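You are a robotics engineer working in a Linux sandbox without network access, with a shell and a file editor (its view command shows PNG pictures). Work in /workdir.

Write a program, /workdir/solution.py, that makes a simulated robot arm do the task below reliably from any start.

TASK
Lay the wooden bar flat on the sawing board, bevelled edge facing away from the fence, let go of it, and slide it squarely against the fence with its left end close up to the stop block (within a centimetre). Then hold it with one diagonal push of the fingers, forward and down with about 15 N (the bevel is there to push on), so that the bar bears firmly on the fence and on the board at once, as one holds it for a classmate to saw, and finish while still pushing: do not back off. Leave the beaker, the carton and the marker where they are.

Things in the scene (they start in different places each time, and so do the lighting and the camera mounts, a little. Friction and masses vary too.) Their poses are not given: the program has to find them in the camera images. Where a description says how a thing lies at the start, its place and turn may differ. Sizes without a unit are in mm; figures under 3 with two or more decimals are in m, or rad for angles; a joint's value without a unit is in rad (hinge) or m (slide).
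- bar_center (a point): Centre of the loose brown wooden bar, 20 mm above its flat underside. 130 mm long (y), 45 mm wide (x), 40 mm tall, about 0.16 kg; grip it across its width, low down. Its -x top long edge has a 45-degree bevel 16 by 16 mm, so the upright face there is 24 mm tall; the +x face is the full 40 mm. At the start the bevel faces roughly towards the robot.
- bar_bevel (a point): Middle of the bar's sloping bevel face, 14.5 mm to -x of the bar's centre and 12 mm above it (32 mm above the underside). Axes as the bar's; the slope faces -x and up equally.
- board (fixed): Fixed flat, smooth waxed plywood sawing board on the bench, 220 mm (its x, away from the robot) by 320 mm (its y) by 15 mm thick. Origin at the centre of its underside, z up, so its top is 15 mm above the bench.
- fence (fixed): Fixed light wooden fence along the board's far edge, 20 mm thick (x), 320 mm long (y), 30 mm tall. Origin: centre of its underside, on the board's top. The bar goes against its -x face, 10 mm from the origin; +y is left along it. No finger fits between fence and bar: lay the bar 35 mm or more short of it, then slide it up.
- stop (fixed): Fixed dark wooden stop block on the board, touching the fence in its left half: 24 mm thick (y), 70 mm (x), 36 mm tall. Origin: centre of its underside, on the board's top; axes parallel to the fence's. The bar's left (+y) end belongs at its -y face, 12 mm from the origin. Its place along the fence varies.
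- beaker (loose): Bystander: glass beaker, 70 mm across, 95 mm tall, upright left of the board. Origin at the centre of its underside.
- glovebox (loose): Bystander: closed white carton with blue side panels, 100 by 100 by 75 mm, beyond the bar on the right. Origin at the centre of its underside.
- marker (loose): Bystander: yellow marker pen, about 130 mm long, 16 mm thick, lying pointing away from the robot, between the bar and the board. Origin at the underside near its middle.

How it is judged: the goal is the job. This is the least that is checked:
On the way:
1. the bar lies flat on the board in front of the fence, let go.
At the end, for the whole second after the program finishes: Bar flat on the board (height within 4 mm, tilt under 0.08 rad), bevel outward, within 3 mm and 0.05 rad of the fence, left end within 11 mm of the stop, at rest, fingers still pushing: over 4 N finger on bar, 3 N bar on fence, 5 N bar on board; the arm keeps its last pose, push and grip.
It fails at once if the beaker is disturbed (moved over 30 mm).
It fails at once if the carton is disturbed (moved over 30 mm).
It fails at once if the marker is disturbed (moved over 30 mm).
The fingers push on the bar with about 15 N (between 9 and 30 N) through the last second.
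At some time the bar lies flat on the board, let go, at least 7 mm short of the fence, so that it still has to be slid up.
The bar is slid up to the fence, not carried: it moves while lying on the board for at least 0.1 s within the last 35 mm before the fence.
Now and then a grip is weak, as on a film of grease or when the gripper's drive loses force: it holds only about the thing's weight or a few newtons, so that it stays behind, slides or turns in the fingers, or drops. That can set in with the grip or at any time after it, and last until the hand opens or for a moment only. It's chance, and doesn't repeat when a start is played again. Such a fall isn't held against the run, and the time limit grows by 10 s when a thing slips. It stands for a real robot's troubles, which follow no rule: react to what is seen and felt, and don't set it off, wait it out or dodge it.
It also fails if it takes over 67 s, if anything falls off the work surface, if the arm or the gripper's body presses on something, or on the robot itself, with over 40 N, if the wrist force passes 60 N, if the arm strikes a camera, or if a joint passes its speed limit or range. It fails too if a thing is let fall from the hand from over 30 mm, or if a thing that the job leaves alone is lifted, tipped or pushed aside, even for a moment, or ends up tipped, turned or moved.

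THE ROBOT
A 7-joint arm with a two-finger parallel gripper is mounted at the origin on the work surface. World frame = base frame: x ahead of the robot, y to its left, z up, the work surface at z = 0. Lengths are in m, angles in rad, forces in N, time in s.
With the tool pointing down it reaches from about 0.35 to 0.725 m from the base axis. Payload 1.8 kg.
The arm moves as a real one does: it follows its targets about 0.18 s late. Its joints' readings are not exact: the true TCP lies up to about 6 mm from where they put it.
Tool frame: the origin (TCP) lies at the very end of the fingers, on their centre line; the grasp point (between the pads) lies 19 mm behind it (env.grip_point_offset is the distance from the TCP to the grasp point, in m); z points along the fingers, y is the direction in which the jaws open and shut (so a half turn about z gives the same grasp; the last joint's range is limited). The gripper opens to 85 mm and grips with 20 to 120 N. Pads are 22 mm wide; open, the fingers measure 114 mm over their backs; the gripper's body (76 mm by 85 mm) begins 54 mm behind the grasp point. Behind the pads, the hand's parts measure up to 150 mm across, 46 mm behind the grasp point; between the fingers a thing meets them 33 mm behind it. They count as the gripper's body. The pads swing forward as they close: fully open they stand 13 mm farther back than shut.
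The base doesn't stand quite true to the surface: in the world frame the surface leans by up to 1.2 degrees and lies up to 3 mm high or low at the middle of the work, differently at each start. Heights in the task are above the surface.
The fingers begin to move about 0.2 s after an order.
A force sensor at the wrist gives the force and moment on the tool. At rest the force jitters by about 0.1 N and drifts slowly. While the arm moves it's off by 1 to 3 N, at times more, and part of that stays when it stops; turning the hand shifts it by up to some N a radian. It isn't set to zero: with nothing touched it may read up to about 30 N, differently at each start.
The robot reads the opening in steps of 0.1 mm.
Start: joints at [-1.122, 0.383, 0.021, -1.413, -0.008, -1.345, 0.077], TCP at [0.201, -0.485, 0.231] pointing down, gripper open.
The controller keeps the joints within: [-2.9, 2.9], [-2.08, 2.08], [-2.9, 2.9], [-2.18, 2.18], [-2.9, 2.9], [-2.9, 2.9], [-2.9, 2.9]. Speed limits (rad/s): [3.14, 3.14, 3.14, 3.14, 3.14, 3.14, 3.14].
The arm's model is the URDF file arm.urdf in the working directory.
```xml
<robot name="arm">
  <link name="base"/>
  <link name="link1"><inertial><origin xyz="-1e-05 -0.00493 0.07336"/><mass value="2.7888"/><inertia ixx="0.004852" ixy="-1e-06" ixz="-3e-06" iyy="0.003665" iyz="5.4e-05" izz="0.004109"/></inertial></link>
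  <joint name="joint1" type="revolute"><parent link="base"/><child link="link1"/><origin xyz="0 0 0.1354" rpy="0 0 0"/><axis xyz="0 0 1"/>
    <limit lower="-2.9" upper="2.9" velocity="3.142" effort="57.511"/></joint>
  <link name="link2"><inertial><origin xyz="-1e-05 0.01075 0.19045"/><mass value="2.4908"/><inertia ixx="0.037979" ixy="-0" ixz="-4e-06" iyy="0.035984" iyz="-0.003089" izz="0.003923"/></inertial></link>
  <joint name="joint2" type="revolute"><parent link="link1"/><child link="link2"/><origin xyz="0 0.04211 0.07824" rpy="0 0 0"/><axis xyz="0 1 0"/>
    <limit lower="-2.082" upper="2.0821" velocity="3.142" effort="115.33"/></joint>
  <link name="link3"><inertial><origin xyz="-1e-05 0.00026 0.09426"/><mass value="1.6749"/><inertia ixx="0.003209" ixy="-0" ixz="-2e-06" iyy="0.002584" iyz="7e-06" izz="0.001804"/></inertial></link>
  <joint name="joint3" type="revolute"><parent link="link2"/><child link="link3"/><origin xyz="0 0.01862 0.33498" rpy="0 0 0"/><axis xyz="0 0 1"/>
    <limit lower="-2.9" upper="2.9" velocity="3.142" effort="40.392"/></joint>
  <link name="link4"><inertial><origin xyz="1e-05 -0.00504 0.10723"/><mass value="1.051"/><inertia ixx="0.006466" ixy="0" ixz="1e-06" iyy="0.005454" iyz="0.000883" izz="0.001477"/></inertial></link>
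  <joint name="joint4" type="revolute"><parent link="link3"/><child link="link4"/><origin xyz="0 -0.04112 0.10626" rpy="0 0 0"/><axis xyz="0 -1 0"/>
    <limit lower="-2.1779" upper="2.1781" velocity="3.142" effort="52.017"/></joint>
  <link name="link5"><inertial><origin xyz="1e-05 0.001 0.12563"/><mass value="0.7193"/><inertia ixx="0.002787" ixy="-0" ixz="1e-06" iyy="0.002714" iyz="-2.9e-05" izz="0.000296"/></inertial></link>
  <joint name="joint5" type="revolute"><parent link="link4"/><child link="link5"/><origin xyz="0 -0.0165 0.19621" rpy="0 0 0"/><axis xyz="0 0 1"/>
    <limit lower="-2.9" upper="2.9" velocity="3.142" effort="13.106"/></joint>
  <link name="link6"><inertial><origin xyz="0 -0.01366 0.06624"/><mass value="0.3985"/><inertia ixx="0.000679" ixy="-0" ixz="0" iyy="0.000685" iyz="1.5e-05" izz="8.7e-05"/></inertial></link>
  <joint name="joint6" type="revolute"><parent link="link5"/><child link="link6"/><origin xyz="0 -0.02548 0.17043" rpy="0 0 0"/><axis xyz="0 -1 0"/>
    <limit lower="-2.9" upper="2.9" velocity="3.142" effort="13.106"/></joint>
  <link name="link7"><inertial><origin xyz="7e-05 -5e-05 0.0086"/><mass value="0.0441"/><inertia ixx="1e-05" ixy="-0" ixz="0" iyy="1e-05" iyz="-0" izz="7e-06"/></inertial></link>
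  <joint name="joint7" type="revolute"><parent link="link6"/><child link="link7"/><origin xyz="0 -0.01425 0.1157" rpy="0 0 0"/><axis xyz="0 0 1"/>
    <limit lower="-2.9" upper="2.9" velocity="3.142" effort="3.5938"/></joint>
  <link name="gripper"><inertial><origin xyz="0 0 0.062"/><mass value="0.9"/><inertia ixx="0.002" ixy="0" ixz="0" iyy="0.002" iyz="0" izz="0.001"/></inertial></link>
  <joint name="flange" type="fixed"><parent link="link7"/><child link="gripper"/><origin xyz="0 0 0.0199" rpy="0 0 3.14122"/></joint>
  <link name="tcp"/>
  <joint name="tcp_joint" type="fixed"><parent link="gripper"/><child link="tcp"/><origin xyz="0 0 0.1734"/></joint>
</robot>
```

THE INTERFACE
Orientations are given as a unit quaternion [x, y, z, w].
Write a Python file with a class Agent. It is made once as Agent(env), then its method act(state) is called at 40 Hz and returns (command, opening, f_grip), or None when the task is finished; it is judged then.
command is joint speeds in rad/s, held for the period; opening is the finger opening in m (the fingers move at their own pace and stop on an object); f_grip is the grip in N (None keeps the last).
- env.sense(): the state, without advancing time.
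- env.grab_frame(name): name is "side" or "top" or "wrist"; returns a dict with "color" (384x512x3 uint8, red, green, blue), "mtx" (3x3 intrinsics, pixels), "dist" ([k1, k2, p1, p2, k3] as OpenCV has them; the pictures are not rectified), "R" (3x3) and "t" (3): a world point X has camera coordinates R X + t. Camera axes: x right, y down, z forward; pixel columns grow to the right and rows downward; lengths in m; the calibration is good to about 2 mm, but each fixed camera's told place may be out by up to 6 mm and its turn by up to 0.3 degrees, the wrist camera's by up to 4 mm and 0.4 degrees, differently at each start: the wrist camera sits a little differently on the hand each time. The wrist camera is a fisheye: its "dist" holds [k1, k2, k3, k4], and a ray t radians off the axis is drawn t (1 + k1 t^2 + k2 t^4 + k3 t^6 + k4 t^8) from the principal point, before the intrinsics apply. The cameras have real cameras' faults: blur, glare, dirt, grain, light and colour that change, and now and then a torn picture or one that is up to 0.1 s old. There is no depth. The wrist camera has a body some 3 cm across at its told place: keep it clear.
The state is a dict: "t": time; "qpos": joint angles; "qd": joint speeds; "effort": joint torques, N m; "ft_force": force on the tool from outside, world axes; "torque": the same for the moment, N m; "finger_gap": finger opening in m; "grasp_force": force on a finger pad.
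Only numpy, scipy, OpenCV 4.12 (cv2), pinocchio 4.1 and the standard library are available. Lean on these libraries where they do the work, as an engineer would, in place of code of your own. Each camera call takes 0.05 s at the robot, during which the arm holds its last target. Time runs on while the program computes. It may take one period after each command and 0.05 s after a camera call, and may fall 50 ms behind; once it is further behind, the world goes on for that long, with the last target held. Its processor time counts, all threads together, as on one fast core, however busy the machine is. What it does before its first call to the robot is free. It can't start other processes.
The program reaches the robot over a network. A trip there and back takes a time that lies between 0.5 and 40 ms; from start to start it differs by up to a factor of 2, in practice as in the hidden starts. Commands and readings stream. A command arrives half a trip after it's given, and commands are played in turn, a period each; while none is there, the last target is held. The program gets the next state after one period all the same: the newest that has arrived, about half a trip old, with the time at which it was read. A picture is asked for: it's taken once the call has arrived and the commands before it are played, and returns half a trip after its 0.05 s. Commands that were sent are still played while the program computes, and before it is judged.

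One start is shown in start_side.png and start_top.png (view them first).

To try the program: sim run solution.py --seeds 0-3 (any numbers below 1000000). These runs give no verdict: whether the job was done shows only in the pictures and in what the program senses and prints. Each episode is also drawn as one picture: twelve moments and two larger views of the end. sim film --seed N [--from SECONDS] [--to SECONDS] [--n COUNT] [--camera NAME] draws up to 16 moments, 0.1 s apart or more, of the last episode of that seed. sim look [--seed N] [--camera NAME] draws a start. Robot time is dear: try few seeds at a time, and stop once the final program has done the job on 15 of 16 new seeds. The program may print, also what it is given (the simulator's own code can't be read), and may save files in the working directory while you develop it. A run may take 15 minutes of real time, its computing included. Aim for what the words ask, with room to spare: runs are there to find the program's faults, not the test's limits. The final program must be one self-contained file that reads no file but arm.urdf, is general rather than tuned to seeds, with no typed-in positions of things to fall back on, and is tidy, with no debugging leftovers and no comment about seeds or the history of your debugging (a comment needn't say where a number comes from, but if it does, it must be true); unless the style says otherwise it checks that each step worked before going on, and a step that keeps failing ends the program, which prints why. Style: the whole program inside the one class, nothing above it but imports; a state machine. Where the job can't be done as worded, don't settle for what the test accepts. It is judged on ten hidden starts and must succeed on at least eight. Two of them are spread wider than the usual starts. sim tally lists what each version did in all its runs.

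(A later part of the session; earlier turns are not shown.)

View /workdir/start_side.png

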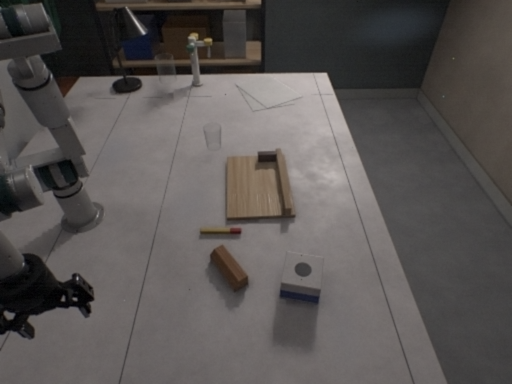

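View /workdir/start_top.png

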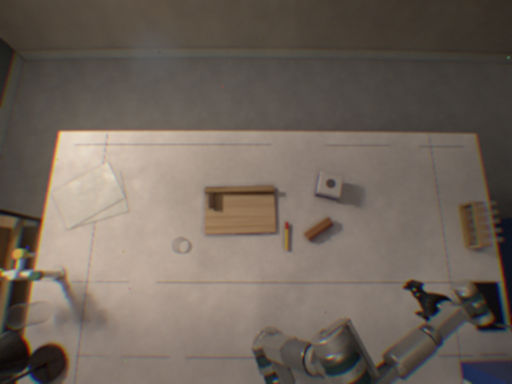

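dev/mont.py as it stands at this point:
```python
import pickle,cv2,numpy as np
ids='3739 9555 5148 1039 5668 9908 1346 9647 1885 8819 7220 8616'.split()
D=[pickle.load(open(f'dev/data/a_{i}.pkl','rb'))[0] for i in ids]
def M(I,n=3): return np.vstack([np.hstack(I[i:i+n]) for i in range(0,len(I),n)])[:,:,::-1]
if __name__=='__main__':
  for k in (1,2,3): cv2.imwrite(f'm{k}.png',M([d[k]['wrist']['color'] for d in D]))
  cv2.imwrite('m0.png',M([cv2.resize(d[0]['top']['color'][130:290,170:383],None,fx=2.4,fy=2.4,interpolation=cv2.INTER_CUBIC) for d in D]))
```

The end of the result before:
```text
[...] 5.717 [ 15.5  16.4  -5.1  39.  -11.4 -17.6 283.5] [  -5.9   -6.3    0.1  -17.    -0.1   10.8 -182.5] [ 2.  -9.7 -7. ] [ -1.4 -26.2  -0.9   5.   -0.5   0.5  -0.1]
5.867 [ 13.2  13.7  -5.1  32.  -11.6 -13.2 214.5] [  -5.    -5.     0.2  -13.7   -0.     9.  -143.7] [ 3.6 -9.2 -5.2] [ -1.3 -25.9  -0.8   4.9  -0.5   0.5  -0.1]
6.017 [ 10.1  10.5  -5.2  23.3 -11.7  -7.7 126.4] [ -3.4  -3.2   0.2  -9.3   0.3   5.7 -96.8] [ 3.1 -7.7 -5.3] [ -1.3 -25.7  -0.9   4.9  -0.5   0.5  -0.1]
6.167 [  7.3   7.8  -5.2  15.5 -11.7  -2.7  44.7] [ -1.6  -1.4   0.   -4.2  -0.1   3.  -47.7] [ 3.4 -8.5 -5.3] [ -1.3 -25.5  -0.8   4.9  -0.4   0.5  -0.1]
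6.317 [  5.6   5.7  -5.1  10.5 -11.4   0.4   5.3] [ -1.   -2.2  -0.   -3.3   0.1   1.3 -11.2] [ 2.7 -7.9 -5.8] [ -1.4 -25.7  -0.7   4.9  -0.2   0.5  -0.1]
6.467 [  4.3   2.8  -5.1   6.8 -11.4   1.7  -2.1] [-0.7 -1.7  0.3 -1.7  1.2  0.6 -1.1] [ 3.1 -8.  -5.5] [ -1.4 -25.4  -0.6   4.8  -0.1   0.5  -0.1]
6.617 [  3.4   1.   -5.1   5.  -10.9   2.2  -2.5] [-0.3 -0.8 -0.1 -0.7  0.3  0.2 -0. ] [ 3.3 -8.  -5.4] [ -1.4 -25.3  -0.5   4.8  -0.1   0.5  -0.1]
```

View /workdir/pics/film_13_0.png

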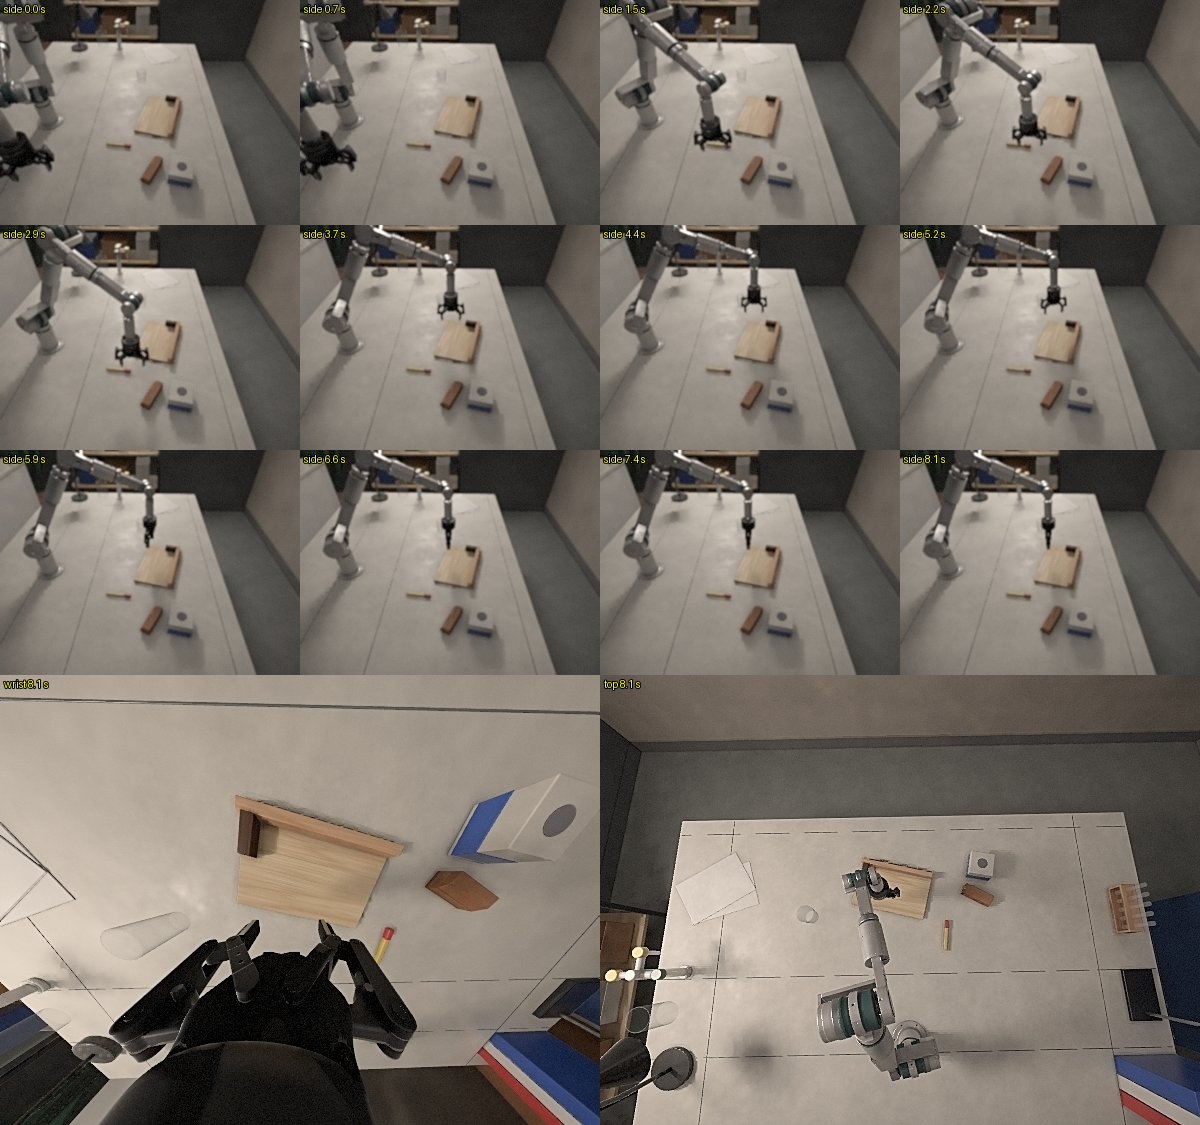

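```bash
cd /workdir; cat > dev/vis.py <<'E'
import cv2
import numpy as np
from scipy.optimize import differential_evolution
from scipy.spatial import ConvexHull
from scipy.spatial.transform import Rotation

class V:
    CELL = 0.005
    def __init__(self):
        self.grid = np.stack(np.meshgrid(np.arange(0.2, 0.9, self.CELL), np.arange(-0.65, 0.65, self.CELL), indexing="ij"), -1)
        self.bar_shape = [self.prism([(-.0225, 0), (.0225, 0), (.0225, .04), (-.0065, .04), (-.0225, .024)], -.065, .065)]
        self.board_shape = [self.box(-.11, .11, -.16, .16, 0, .015), self.box(.09, .11, -.16, .16, .015, .045)]
        self.carton_shape = [self.box(-.05, .05, -.05, .05, 0, .075)]

    def stop_shape(self, y):
        return [self.box(.02, .09, y, y + .024, .015, .051)]

    @staticmethod
    def prism(section, y0, y1):
        near = np.array([(x, y0, z) for x, z in section]); far = np.array([(x, y1, z) for x, z in section])
        points, tangents = [], []
        for a, b in zip(np.vstack([near, far, near]), np.vstack([np.roll(near, 1, 0), np.roll(far, 1, 0), far])):
            length = np.linalg.norm(b - a)
            n = max(2, round(length / 0.007))
            points += [a + (b - a) * (i + .5) / n for i in range(n)]
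            tangents += [(b - a) / length] * n
        return np.array(points), np.array(tangents), ConvexHull(np.vstack([near, far])).equations

    def box(self, x0, x1, y0, y1, z0, z1):
        return self.prism([(x0, z0), (x1, z0), (x1, z1), (x0, z1)], y0, y1)

    @staticmethod
    def to_world(pose, p):
        return Rotation.from_euler("z", pose[3]).apply(p) + pose[:3]
    @staticmethod
    def to_local(pose, p):
        return Rotation.from_euler("z", -pose[3]).apply(np.asarray(p) - pose[:3])

    def prep(self, f, name):
        f = dict(f); f['name'] = name
        f['image'] = cv2.GaussianBlur(f['color'].astype(np.float32), (0, 0), 0.7)
        f['eye'] = -f['R'].T @ f['t']
        return f

    @staticmethod
    def project(view, points):
        cam = points.reshape(-1, 3) @ view["R"].T + view["t"]
        ray = cam[:, :2] / np.maximum(cam[:, 2:], 1e-3)
        if view["name"] == "wrist":
            uv = cv2.fisheye.distortPoints(ray[None], view["mtx"], view["dist"])[0]
        else:
            uv = cv2.projectPoints(np.c_[ray, np.ones(len(ray))], np.zeros(3), np.zeros(3), view["mtx"], view["dist"])[0]
        return uv.reshape(*points.shape[:-1], 2)

    @staticmethod
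    def sample(view, uv):
        return cv2.remap(view["image"], uv.astype(np.float32), None, cv2.INTER_LINEAR, borderMode=cv2.BORDER_REPLICATE)

    def plan_view(self, view, z):
        pts = np.dstack([self.grid, np.full(self.grid.shape[:2], z)])
        return np.log(self.sample(view, self.project(view, pts)) + 8).transpose(2, 0, 1)

    def match(self, feature, size, rim, step):
        r = int((np.hypot(*size) / 2 + 1.5 * rim) / self.CELL)
        cells = np.mgrid[-r:r + 1, -r:r + 1] * self.CELL
        best = (-np.inf, None)
        for yaw in np.arange(-np.pi / 2, np.pi / 2, step):
            c, s = np.cos(yaw), np.sin(yaw)
            out = np.maximum(abs(c * cells[0] + s * cells[1]) - size[0] / 2, abs(c * cells[1] - s * cells[0]) - size[1] / 2)
            inside, ring = out < 0, (out > self.CELL) & (out < rim)
            score = cv2.filter2D(feature, -1, (inside / inside.sum() - ring / ring.sum()).astype(np.float32))
            i = np.unravel_index(score.argmax(), score.shape)
            if score[i] > best[0]:
                best = (score[i], np.r_[self.grid[i], 0, yaw])
        return best

    def visible(self, view, pts, solids):
        ok = np.ones(len(pts), bool)
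        for pose, shape in solids:
            a, b = self.to_local(pose, pts), self.to_local(pose, view["eye"])
            t = np.linspace(0,1,2)
            for _, _, planes in shape:
                da, db = a @ planes[:, :3].T + planes[:, 3] + 3e-4, planes[:, :3] @ b + planes[:, 3]
                cross = da / (da - db + 1e-12)
                enter = np.where(db < da, cross, 0).max(1)
                leave = np.where(db >= da, cross, 1).min(1)
                ok &= np.maximum(enter, 0) >= leave
        uv = self.project(view, pts)
        ok &= (uv > 8).all(1) & (uv < np.array(view["image"].shape[1::-1]) - 8).all(1)
        if view["name"] == "wrist":
            ok &= uv[:, 1] < 214
        return ok

    def profiles(self, view, shape, pose, others, reach):
        local = np.vstack([s[0] for s in shape]); along = np.vstack([s[1] for s in shape])
        keep = self.visible(view, self.to_world(pose, local), [(pose, shape)] + others)
        local, along = local[keep], along[keep]
        uv = self.project(view, self.to_world(pose, local))
        tangent = self.project(view, self.to_world(pose, local + 0.002 * along)) - uv
        length = np.linalg.norm(tangent, axis=1, keepdims=True)
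        normal = tangent[:, ::-1] * [1, -1] / length
        jac = np.stack([((self.project(view, self.to_world(pose + d, local)) - uv) * normal).sum(1) for d in np.eye(4) * 1e-4], 1) * 1e4
        half = int(min(abs(jac) @ reach, default=0) if False else (abs(jac) @ reach).max()) + 3
        offsets = np.arange(-half, half + .25, .5)
        line = uv[:, None] + offsets[:, None] * normal[:, None]
        colour = sum(self.sample(view, line + k * tangent[:, None]) for k in (-1, 0, 1)) / 3
        slope = np.gradient(colour, .5, axis=1)
        level = cv2.blur(colour.mean(2), (17, 1)) + 15
        chroma = np.log(colour + 8); chroma -= chroma.mean(2, keepdims=True)
        strength = np.linalg.norm(slope, axis=2) / level + self.CH * np.linalg.norm(np.gradient(chroma, .5, axis=1), axis=2)
        return local, jac, half, strength / (strength + self.S0), length[:, 0]
    CH=3; S0=.3

    def fit(self, view, shape, pose, reach, others=()):
        pose = np.array(pose, float); reach=np.array(reach)
        for span in (reach, reach / 3):
            local, jac, half, strength, weight = self.profiles(view, shape, pose, list(others), span)
            rows = np.arange(len(jac))[:, None]
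            weight = np.minimum(weight / np.median(weight), 1)
            def cost(d):
                at = np.clip(2 * (jac @ (d.T * span).T + half), 0, 4 * half - 1e-3)
                i = at.astype(int)
                s = strength[rows, i] * (1 - at + i) + strength[rows, i + 1] * (at - i)
                return -weight @ s / weight.sum()
            res = differential_evolution(cost, [(-1, 1)] * 4, vectorized=True, updating="deferred", popsize=25, maxiter=25, tol=1e-3, polish=False, seed=0, strategy='randtobest1bin')
            pose += res.x * span
        return pose, -res.fun, -res.fun - strength.mean()

    def draw(self, view, solids, img=None, s=3):
        img = cv2.resize(view['color'], None, fx=s, fy=s, interpolation=cv2.INTER_CUBIC)
        U=[]
        for pose, shape in solids:
            p = self.to_world(pose, np.vstack([x[0] for x in shape])); p = p[self.visible(view, p, solids)]
            if not len(p): continue
            uv = (self.project(view, p) + .5) * s - .5; U.append(uv)
            for u in uv: cv2.circle(img, tuple(int(round(k)) for k in u), 1, (0, 255, 0), -1)
        U=np.vstack(U); c=(U.min(0)+U.max(0))/2; h=np.ptp(U,axis=0).max()*.6
        return cv2.warpAffine(img, np.array([[192/h,0,192-c[0]*192/h],[0,192/h,192-c[1]*192/h]]),(384,384))
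E
cat > dev/t2.py <<'E'
import sys; sys.path.insert(0,'dev')
from mont import *; from vis import *; import time
np.set_printoptions(precision=1,suppress=True,linewidth=200)
v=V(); A=[];B=[];F=[]
pp=lambda p: np.r_[p[:3]*1000,np.degrees(p[3])]
for k,d in enumerate(D):
    t0=time.process_time()
    vs=[v.prep(d[0][n],n) for n in ('top','side')]
    P=[v.plan_view(x,.02) for x in vs]
    warm=sum(p[0]-p[2] for p in P)/2; red=sum(p[0]-p[1] for p in P)/2
    sb,board=v.match(warm,(.22,.32),.03,.08); sr,bar=v.match(red,(.045,.13),.025,.13)
    F.append(np.clip(np.vstack([(warm-np.median(warm))*250+60,(red-np.median(red))*400+60]),0,255).astype(np.uint8))
    print(k,'coarse %.2f %.2f'%(sb,sr),pp(board),pp(bar),time.process_time()-t0)
    for x in vs+[v.prep(d[2]['wrist'],'wrist')]:
        p,s,c=v.fit(x,v.board_shape,board,[.02,.02,.003 if x['name']!='wrist' else .01,.08]); print('   board',x['name'],pp(p),'%.2f %.2f'%(s,c)); A.append(v.draw(x,[(p,v.board_shape)]))
    for x in vs+[v.prep(d[1]['wrist'],'wrist')]:
        p,s,c=v.fit(x,v.bar_shape,bar,[.02,.02,.003 if x['name']!='wrist' else .01,.2]); print('   bar',x['name'],pp(p),'%.2f %.2f'%(s,c)); B.append(v.draw(x,[(p,v.bar_shape)]))
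    print(time.process_time()-t0)
cv2.imwrite('m1.png',cv2.resize(M(A,6),None,fx=.8,fy=.8,interpolation=cv2.INTER_AREA)); cv2.imwrite('m2.png',cv2.resize(M(B,6),None,fx=.6,fy=.6,interpolation=cv2.INTER_AREA))
cv2.imwrite('m0.png',np.vstack([np.hstack(F[i:i+4]) for i in (0,4,8)]))
E
OMP_NUM_THREADS=1 python dev/t2.py
```

```text
0 coarse 0.22 0.27 [625.   55.    0.  -12.1] [ 580.  -315.     0.   -30.4] 0.18286173100000003
   board top [626.9  56.6   2.8 -14.1] 0.37 0.11
   board side [622.8  54.7   3.  -13.5] 0.44 0.10
   board wrist [610.2  45.2 -13.3 -14.1] 0.41 0.14
   bar top [ 581.8 -309.    -1.3  -27.9] 0.53 0.21
   bar side [ 576.8 -310.4   -3.9  -27.6] 0.51 0.22
   bar wrist [ 572.7 -310.4   -6.9  -28.5] 0.49 0.25
0.4511866769999999
1 coarse 0.30 0.27 [610.   80.    0.   15.4] [ 540.  -235.     0.    21.7] 0.16468764700000005
   board top [602.6  85.4  -3.9  15.5] 0.50 0.14
   board side [603.2  70.5  -3.2  15.3] 0.45 0.16
   board wrist [609.3  73.7 -13.3  16.3] 0.59 0.18
   bar top [ 535.8 -224.2   -3.    21.6] 0.60 0.22
   bar side [ 540.8 -239.4   -3.3   20.6] 0.55 0.23
   bar wrist [ 537.9 -235.2   -7.4   21.5] 0.67 0.31
0.4120293260000001
2 coarse 0.28 0.28 [620.   95.    0.  -12.1] [ 575.  -240.     0.    14.3] 0.15127782599999984
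   board top [620.3  98.6  -3.5 -11.5] 0.45 0.12
   board side [622.  101.7  -1.9 -10.9] 0.42 0.13
   board wrist [610.5  94.2  -7.2 -11.6] 0.43 0.14
   bar top [ 573.1 -235.1   -3.3   12.1] 0.62 0.20
   bar side [ 572.4 -236.8   -2.4   10.8] 0.59 0.26
   bar wrist [ 557.8 -236.1   -6.3   10.1] 0.62 0.28
0.40013427199999985
3 coarse 0.26 0.23 [620.   40.    0.    6.3] [ 405.  -280.     0.    21.7] 0.15257966700000014
   board top [612.5  47.8  -3.9   4.3] 0.44 0.13
   board side [605.7  51.4  -3.9   3.7] 0.39 0.12
   board wrist [606.3  42.5 -13.3   3.4] 0.53 0.14
   bar top [ 403.5 -276.3   -2.5   21.5] 0.57 0.22
   bar side [ 406.2 -278.4   -3.9   21.9] 0.52 0.22
   bar wrist [ 399.4 -276.9  -13.3   21.7] 0.66 0.29
0.40267131599999995
4 coarse 0.27 0.25 [605.  140.    0.  -12.1] [ 500.  -325.     0.     6.8] 0.1526097169999998
   board top [606.4 151.2  -3.9 -11.6] 0.43 0.15
   board side [610.5 151.1   1.5 -11.4] 0.45 0.15
   board wrist [594.1 147.2 -13.3 -11.2] 0.49 0.18
   bar top [ 499.1 -317.1   -2.9    6.7] 0.56 0.21
   bar side [ 500.2 -317.5   -3.4    6.7] 0.57 0.29
   bar wrist [ 500.7 -322.6  -13.2    6.5] 0.63 0.29
0.38852659199999984
5 coarse 0.29 0.24 [590.   20.    0.   -2.9] [ 430.  -310.     0.    -0.6] 0.14909359500000008
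   board top [583.   22.5  -4.   -6.1] 0.46 0.13
   board side [579.   27.2  -3.8  -5.1] 0.43 0.13
   board wrist [569.3  23.   -7.3  -6. ] 0.53 0.09
   bar top [ 431.2 -304.    -3.8    0.1] 0.54 0.16
   bar side [ 432.1 -311.    -4.    -0.1] 0.51 0.23
   bar wrist [ 427.2 -315.   -13.3    0.1] 0.74 0.34
0.39330939099999984
6 coarse 0.32 0.26 [545.  185.    0.   -2.9] [ 435.  -245.     0.    36.6] 0.14820830400000018
   board top [546.5 192.7   3.8  -1.8] 0.50 0.17
   board side [550.2 198.    3.1  -2.9] 0.49 0.15
   board wrist [547.9 189.7   9.9  -2.6] 0.46 0.18
   bar top [ 428.4 -242.9    0.    39.4] 0.61 0.24
   bar side [ 431.4 -234.7   -2.1   40.8] 0.57 0.26
   bar wrist [ 425.6 -240.3   -7.7   37.8] 0.60 0.23
0.37633468000000025
7 coarse 0.27 0.24 [540.  215.    0.   -7.5] [ 510.  -360.     0.    -8.1] 0.14838848400000026
   board top [541.1 223.   -4.   -6.8] 0.45 0.16
   board side [541.3 224.    3.8  -6.7] 0.46 0.16
   board wrist [552.8 217.9  12.5  -7. ] 0.47 0.20
   bar top [ 511.3 -357.5   -3.4   -5.4] 0.53 0.20
   bar side [ 509.6 -359.9   -3.6   -5.5] 0.43 0.17
   bar wrist [ 510.6 -362.7  -13.3   -5.7] 0.57 0.26
0.3837536020000001
8 coarse 0.24 0.24 [555.  120.    0.   10.8] [ 370.  -355.     0.   -30.4] 0.15277883800000014
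   board top [550.7 123.8  -4.   10.8] 0.43 0.12
   board side [552.  124.1  -4.   10.5] 0.37 0.11
   board wrist [543.8 119.  -13.2  10.3] 0.48 0.19
   bar top [ 372.7 -348.4   -3.7  -32.6] 0.54 0.22
   bar side [ 367.3 -351.3   -2.7  -33.6] 0.48 0.22
   bar wrist [ 365.1 -347.5   -9.4  -33.6] 0.52 0.24
0.4027692780000005
9 coarse 0.22 0.21 [545.   65.    0.   10.8] [ 515.  -335.     0.    -0.6] 0.1555332499999995
   board top [543.9  68.   -3.8  10.3] 0.50 0.14
   board side [529.8  70.2  -3.9  10.6] 0.41 0.13
   board wrist [532.5  53.9 -13.3  10.3] 0.42 0.18
   bar top [ 517.8 -329.5   -3.1   -3. ] 0.55 0.16
   bar side [ 508.6 -329.6   -3.8   -2.9] 0.47 0.22
   bar wrist [ 507.2 -337.2   -9.    -2.7] 0.46 0.21
0.3934375499999998
10 coarse 0.22 0.18 [550.   60.    0.  -12.1] [ 440.  -350.     0.    -0.6] 0.15885894200000017
   board top [551.   61.2  -3.9 -10.2] 0.43 0.13
   board side [555.2  70.5   4.   -9.1] 0.35 0.11
   board wrist [540.9  57.4 -13.3  -9.5] 0.47 0.20
   bar top [ 440.9 -348.    -3.7    2.5] 0.54 0.18
   bar side [ 438.7 -344.    -0.8    3.5] 0.27 0.13
   bar wrist [ 440.4 -351.6  -13.3    3.1] 0.60 0.29
0.39915929700000063
11 coarse 0.22 0.23 [490.  140.    0.  -12.1] [ 405.  -205.     0.    21.7] 0.1487750959999996
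   board top [481.8 150.6  -3.9 -13.3] 0.40 0.15
   board side [498.8 148.    3.2 -13.1] 0.41 0.13
   board wrist [510.2 149.4  11.3 -14. ] 0.38 0.17
   bar top [ 397.9 -204.1   -2.5   21.5] 0.55 0.20
   bar side [ 406.2 -203.2   -3.8   20.1] 0.58 0.25
   bar wrist [ 403.6 -199.2  -13.1   15.6] 0.54 0.20
0.38641166000000027
```

View /workdir/m1.png

View /workdir/m2.png

View /workdir/m0.png

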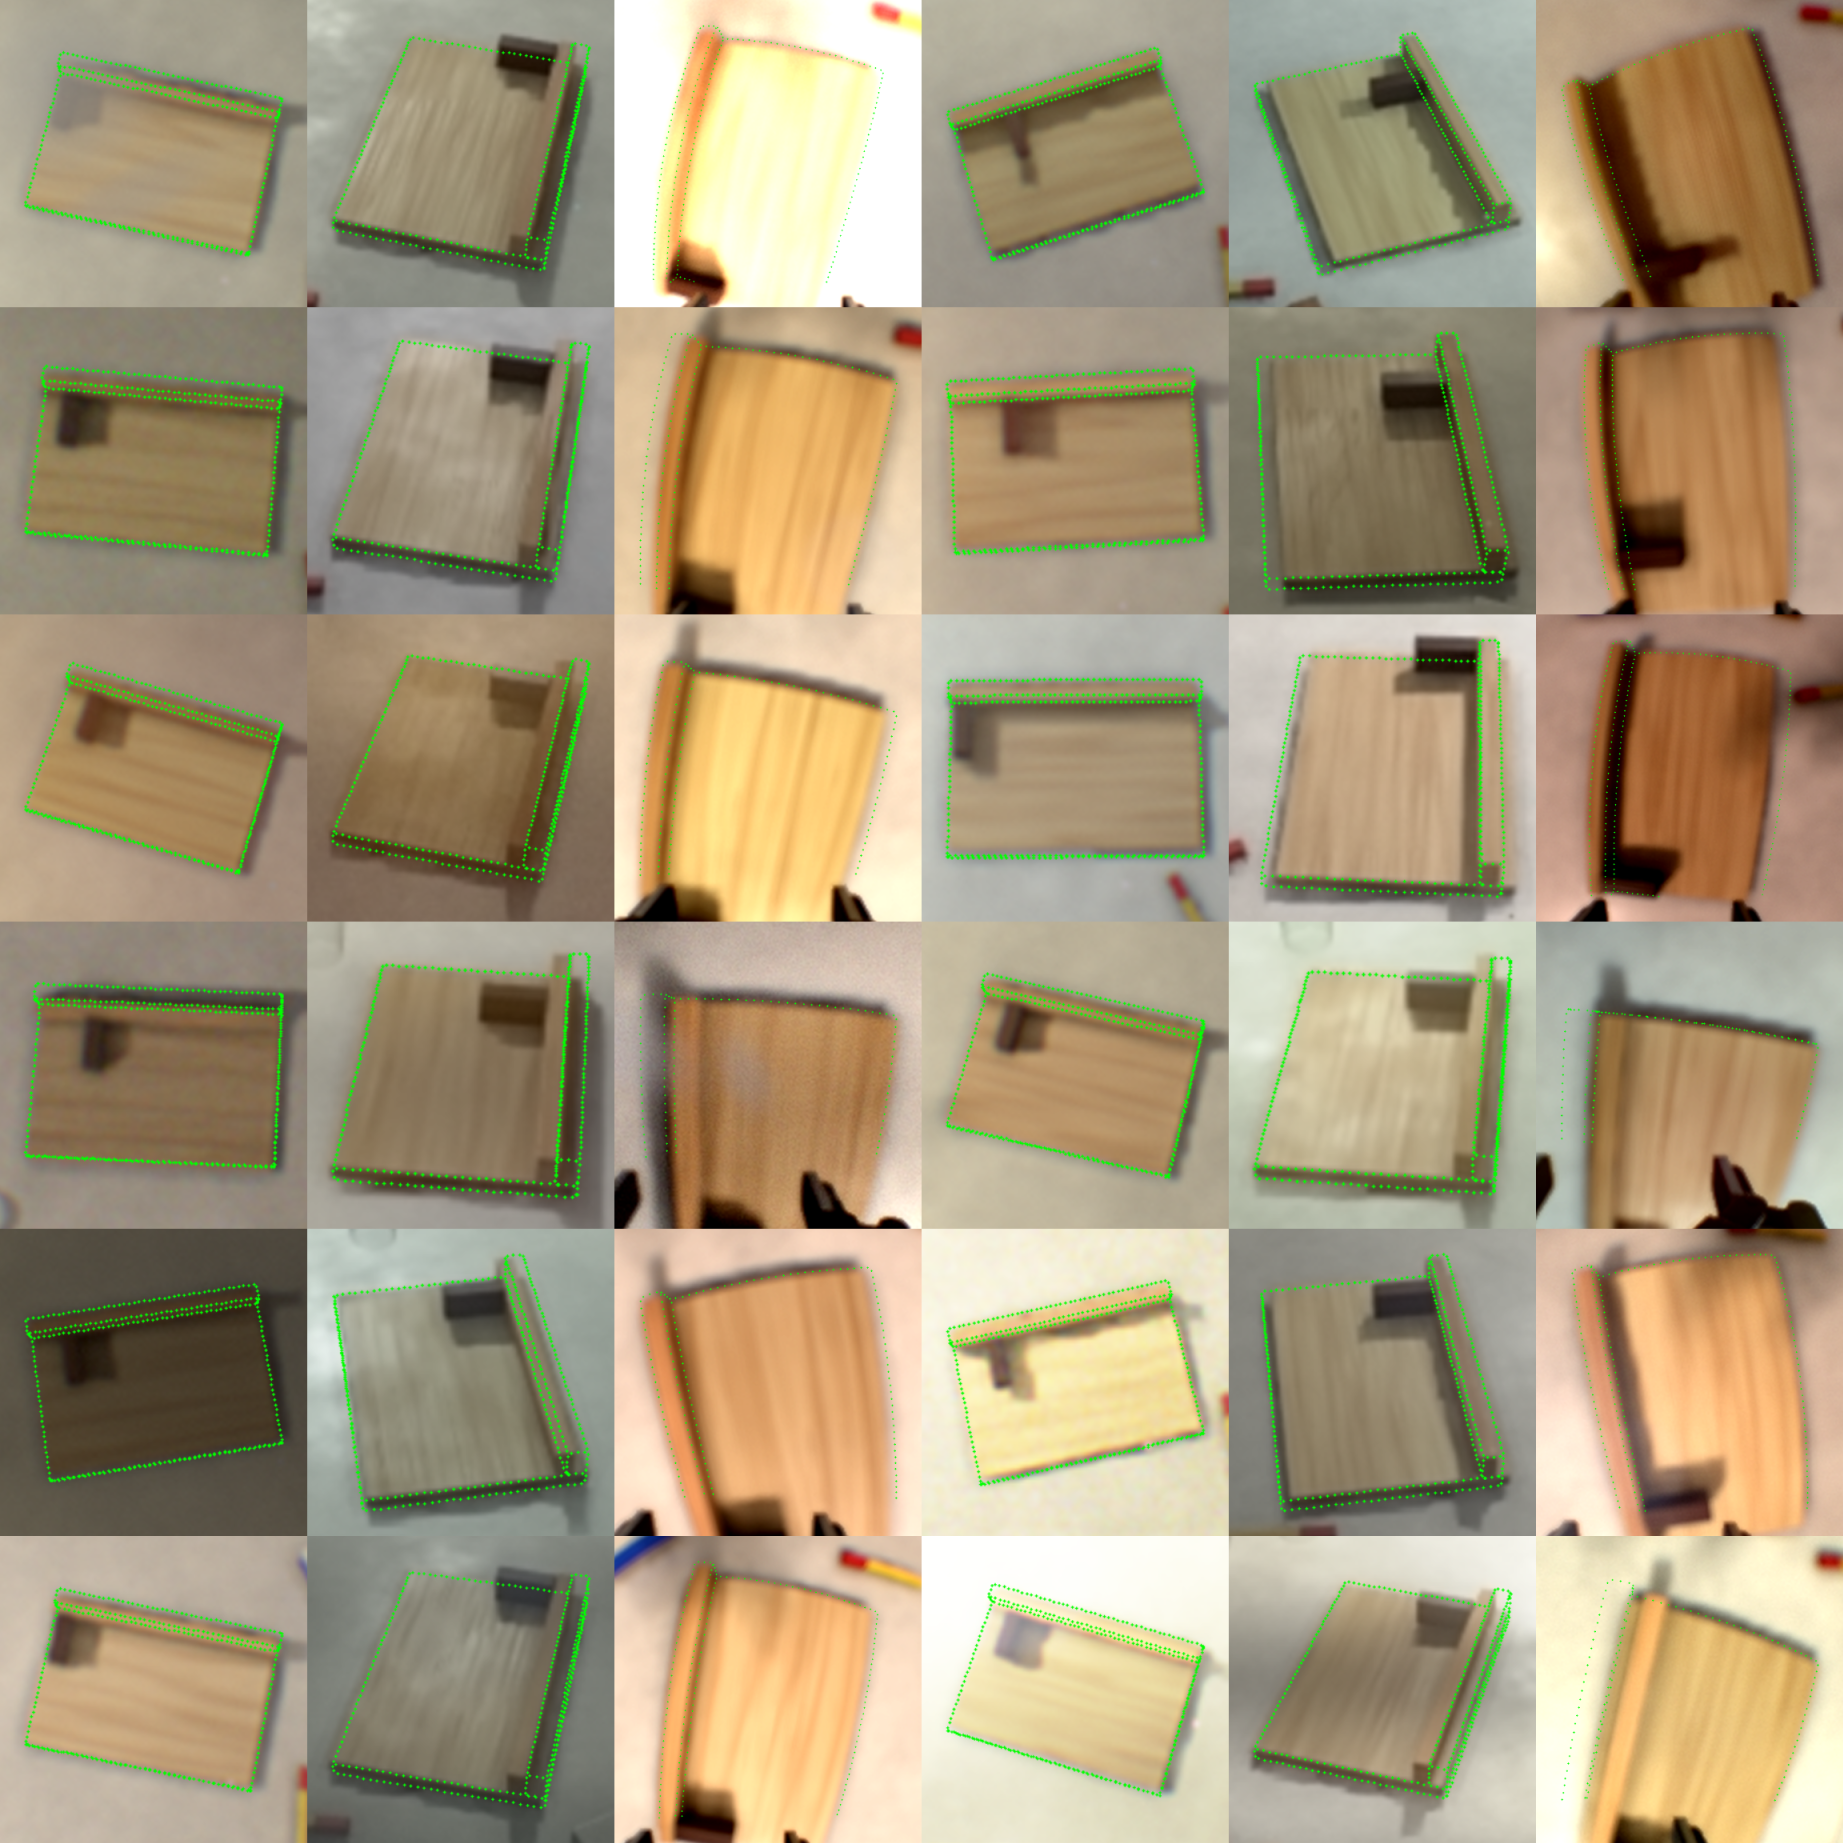

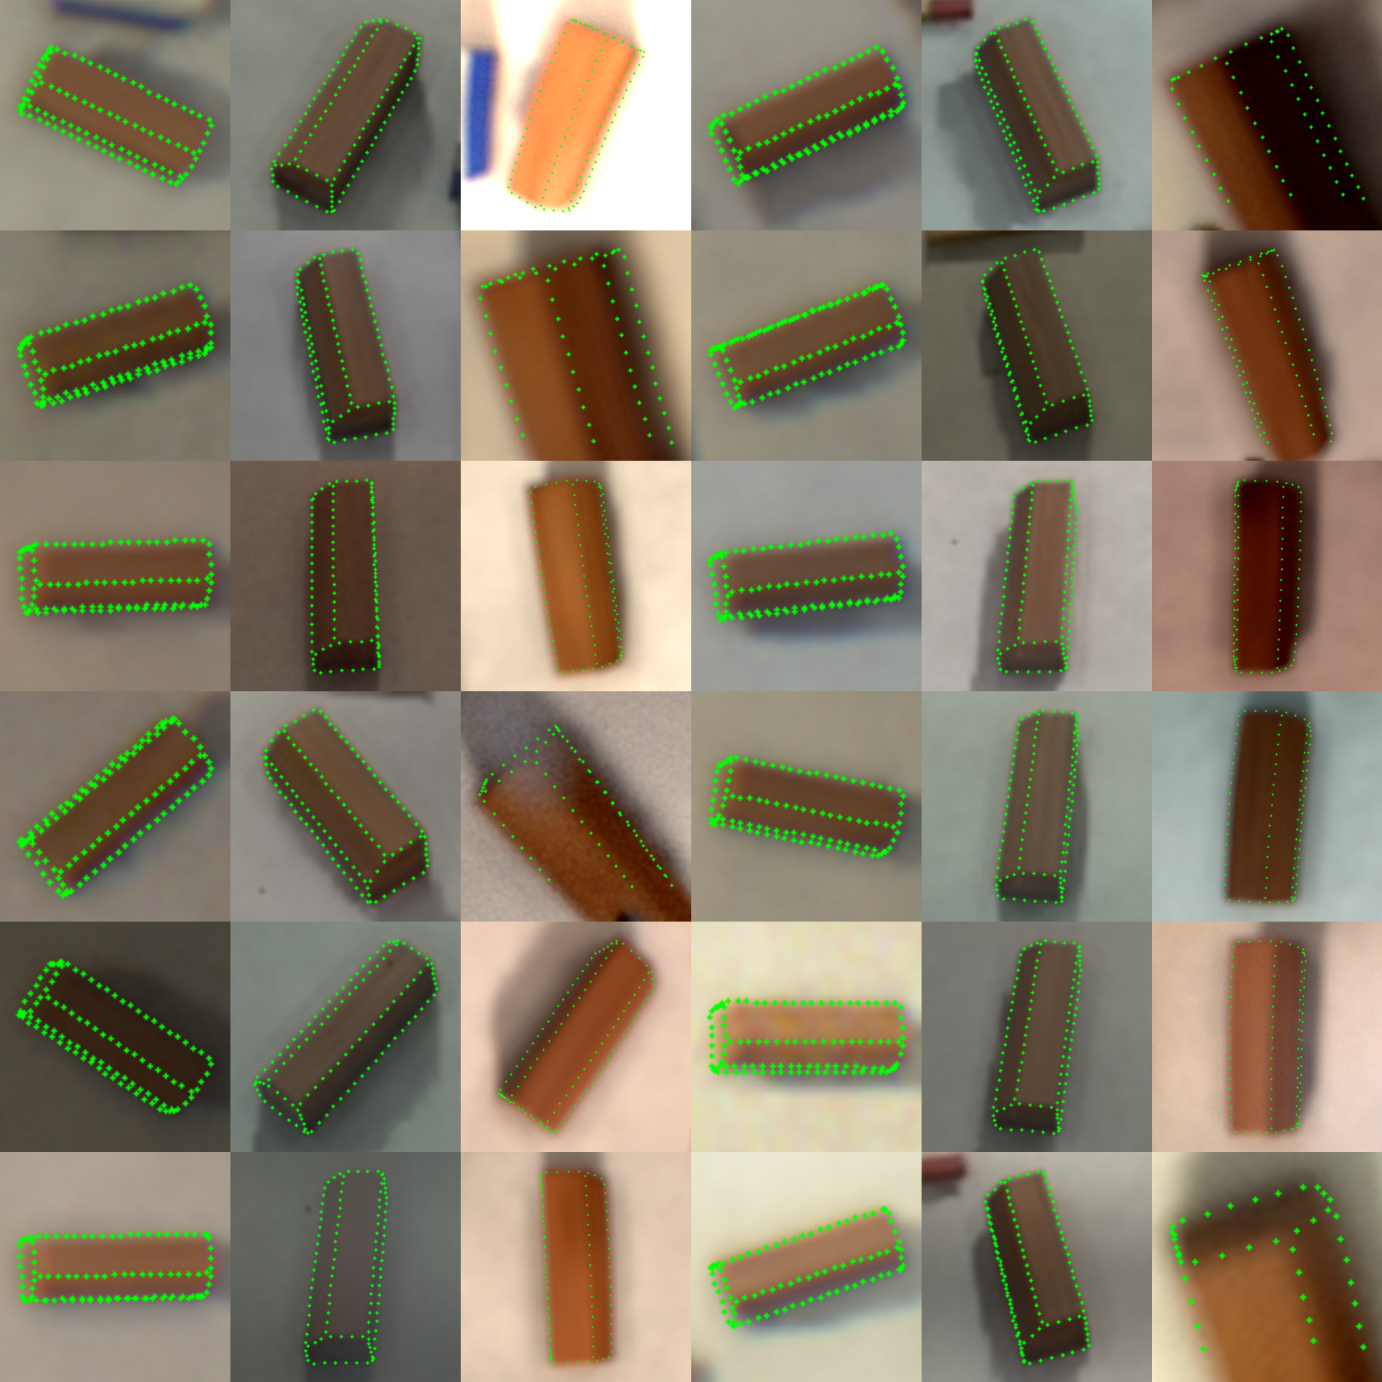

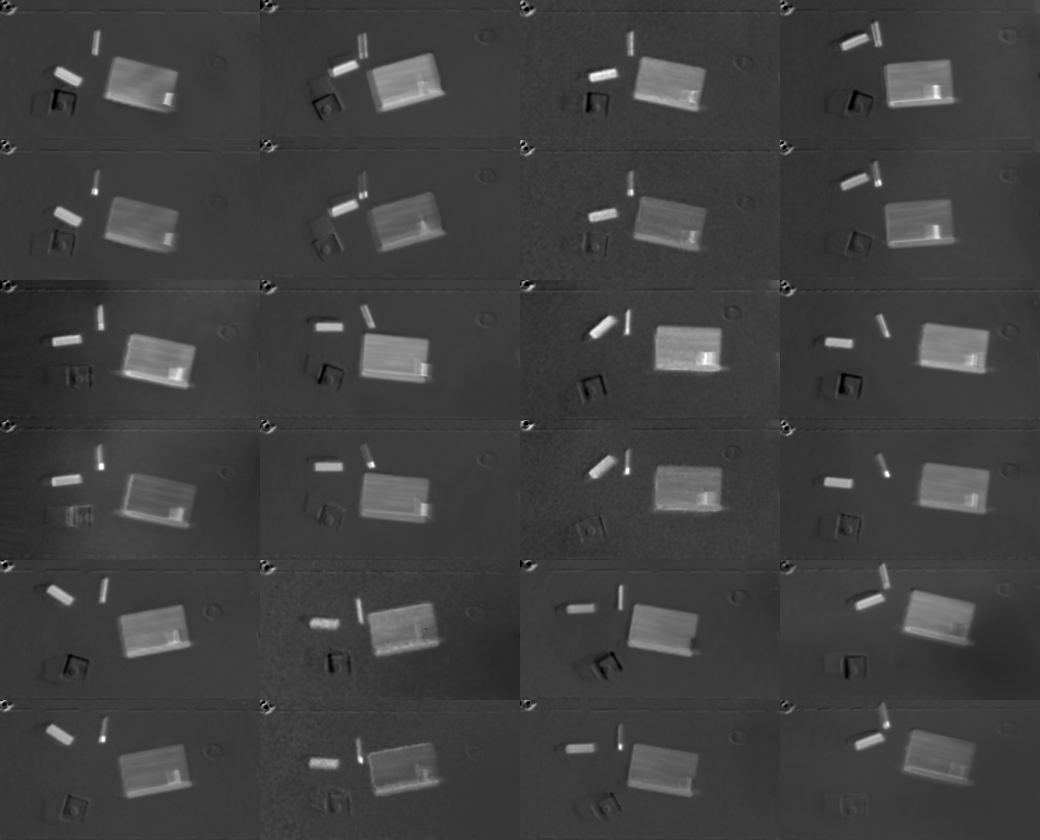

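```bash
cd /workdir; cat > dev/t3.py <<'E'
import sys; sys.path.insert(0,'dev')
from mont import *; from vis import *; import time
np.set_printoptions(precision=2,suppress=True,linewidth=200)
v=V()
ins=[0,.005,.01,.015,.02,.025]
S=np.zeros((3,len(ins)));Z=[]
for k,d in enumerate(D):
    vs=[v.prep(d[0][n],n) for n in ('top','side')]
    P=[v.plan_view(x,.02) for x in vs]
    warm=sum(p[0]-p[2] for p in P)/2
    sb,board=v.match(warm,(.22,.32),.03,.08)
    for j,x in enumerate(vs+[v.prep(d[2]['wrist'],'wrist')]):
      for i,n in enumerate(ins):
        sh=[v.box(-.11, .11, -.16, .16, 0, .015), v.box(.09-n, .11-n, -.16, .16, .015, .045)]
        p,s,c=v.fit(x,sh,board,[.02,.02,.003 if j<2 else .02,.08]); S[j,i]+=s
        if j==2: Z.append(p[2]*1000)
print(S); print(np.reshape(Z,(12,-1)))
I=[cv2.resize(D[k][0]['side']['color'][140:250,215:340],None,fx=5,fy=5,interpolation=cv2.INTER_CUBIC) for k in (0,3,5,6,8,9)]
cv2.imwrite('m0.png',M(I))
E
OMP_NUM_THREADS=1 python dev/t3.py
```

View /workdir/m0.png

```text
[[5.36 5.63 6.   5.97 5.72 5.35]
 [5.08 4.96 5.11 5.27 5.18 4.8 ]
 [6.12 6.16 6.19 6.18 5.98 5.68]]
[[-20.56 -14.04  -7.34  -1.88   3.83 -12.73]
 [-14.89  -8.66  -6.38   0.   -18.86 -22.24]
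 [-26.55 -22.65 -16.56 -10.27  -5.85  -0.64]
 [-26.62 -21.93 -16.41  -9.55  -3.24   2.01]
 [-26.64 -24.24 -17.68 -11.22  -6.14  -1.24]
 [-25.47 -17.33 -16.35 -10.3   -6.32 -14.41]
 [ 10.41  15.67  -7.56  -2.27   0.65  13.8 ]
 [ 12.99  18.41  -5.51  -0.89  -7.4   -3.93]
 [-26.35 -20.   -12.96  -7.17  -2.18   5.96]
 [-17.98 -11.8   -4.55   0.01   6.93 -13.76]
 [-22.69 -16.61  -9.58  -4.26   0.19   8.96]
 [ 10.94  -9.58 -15.17 -11.54  -7.44   1.01]]
```

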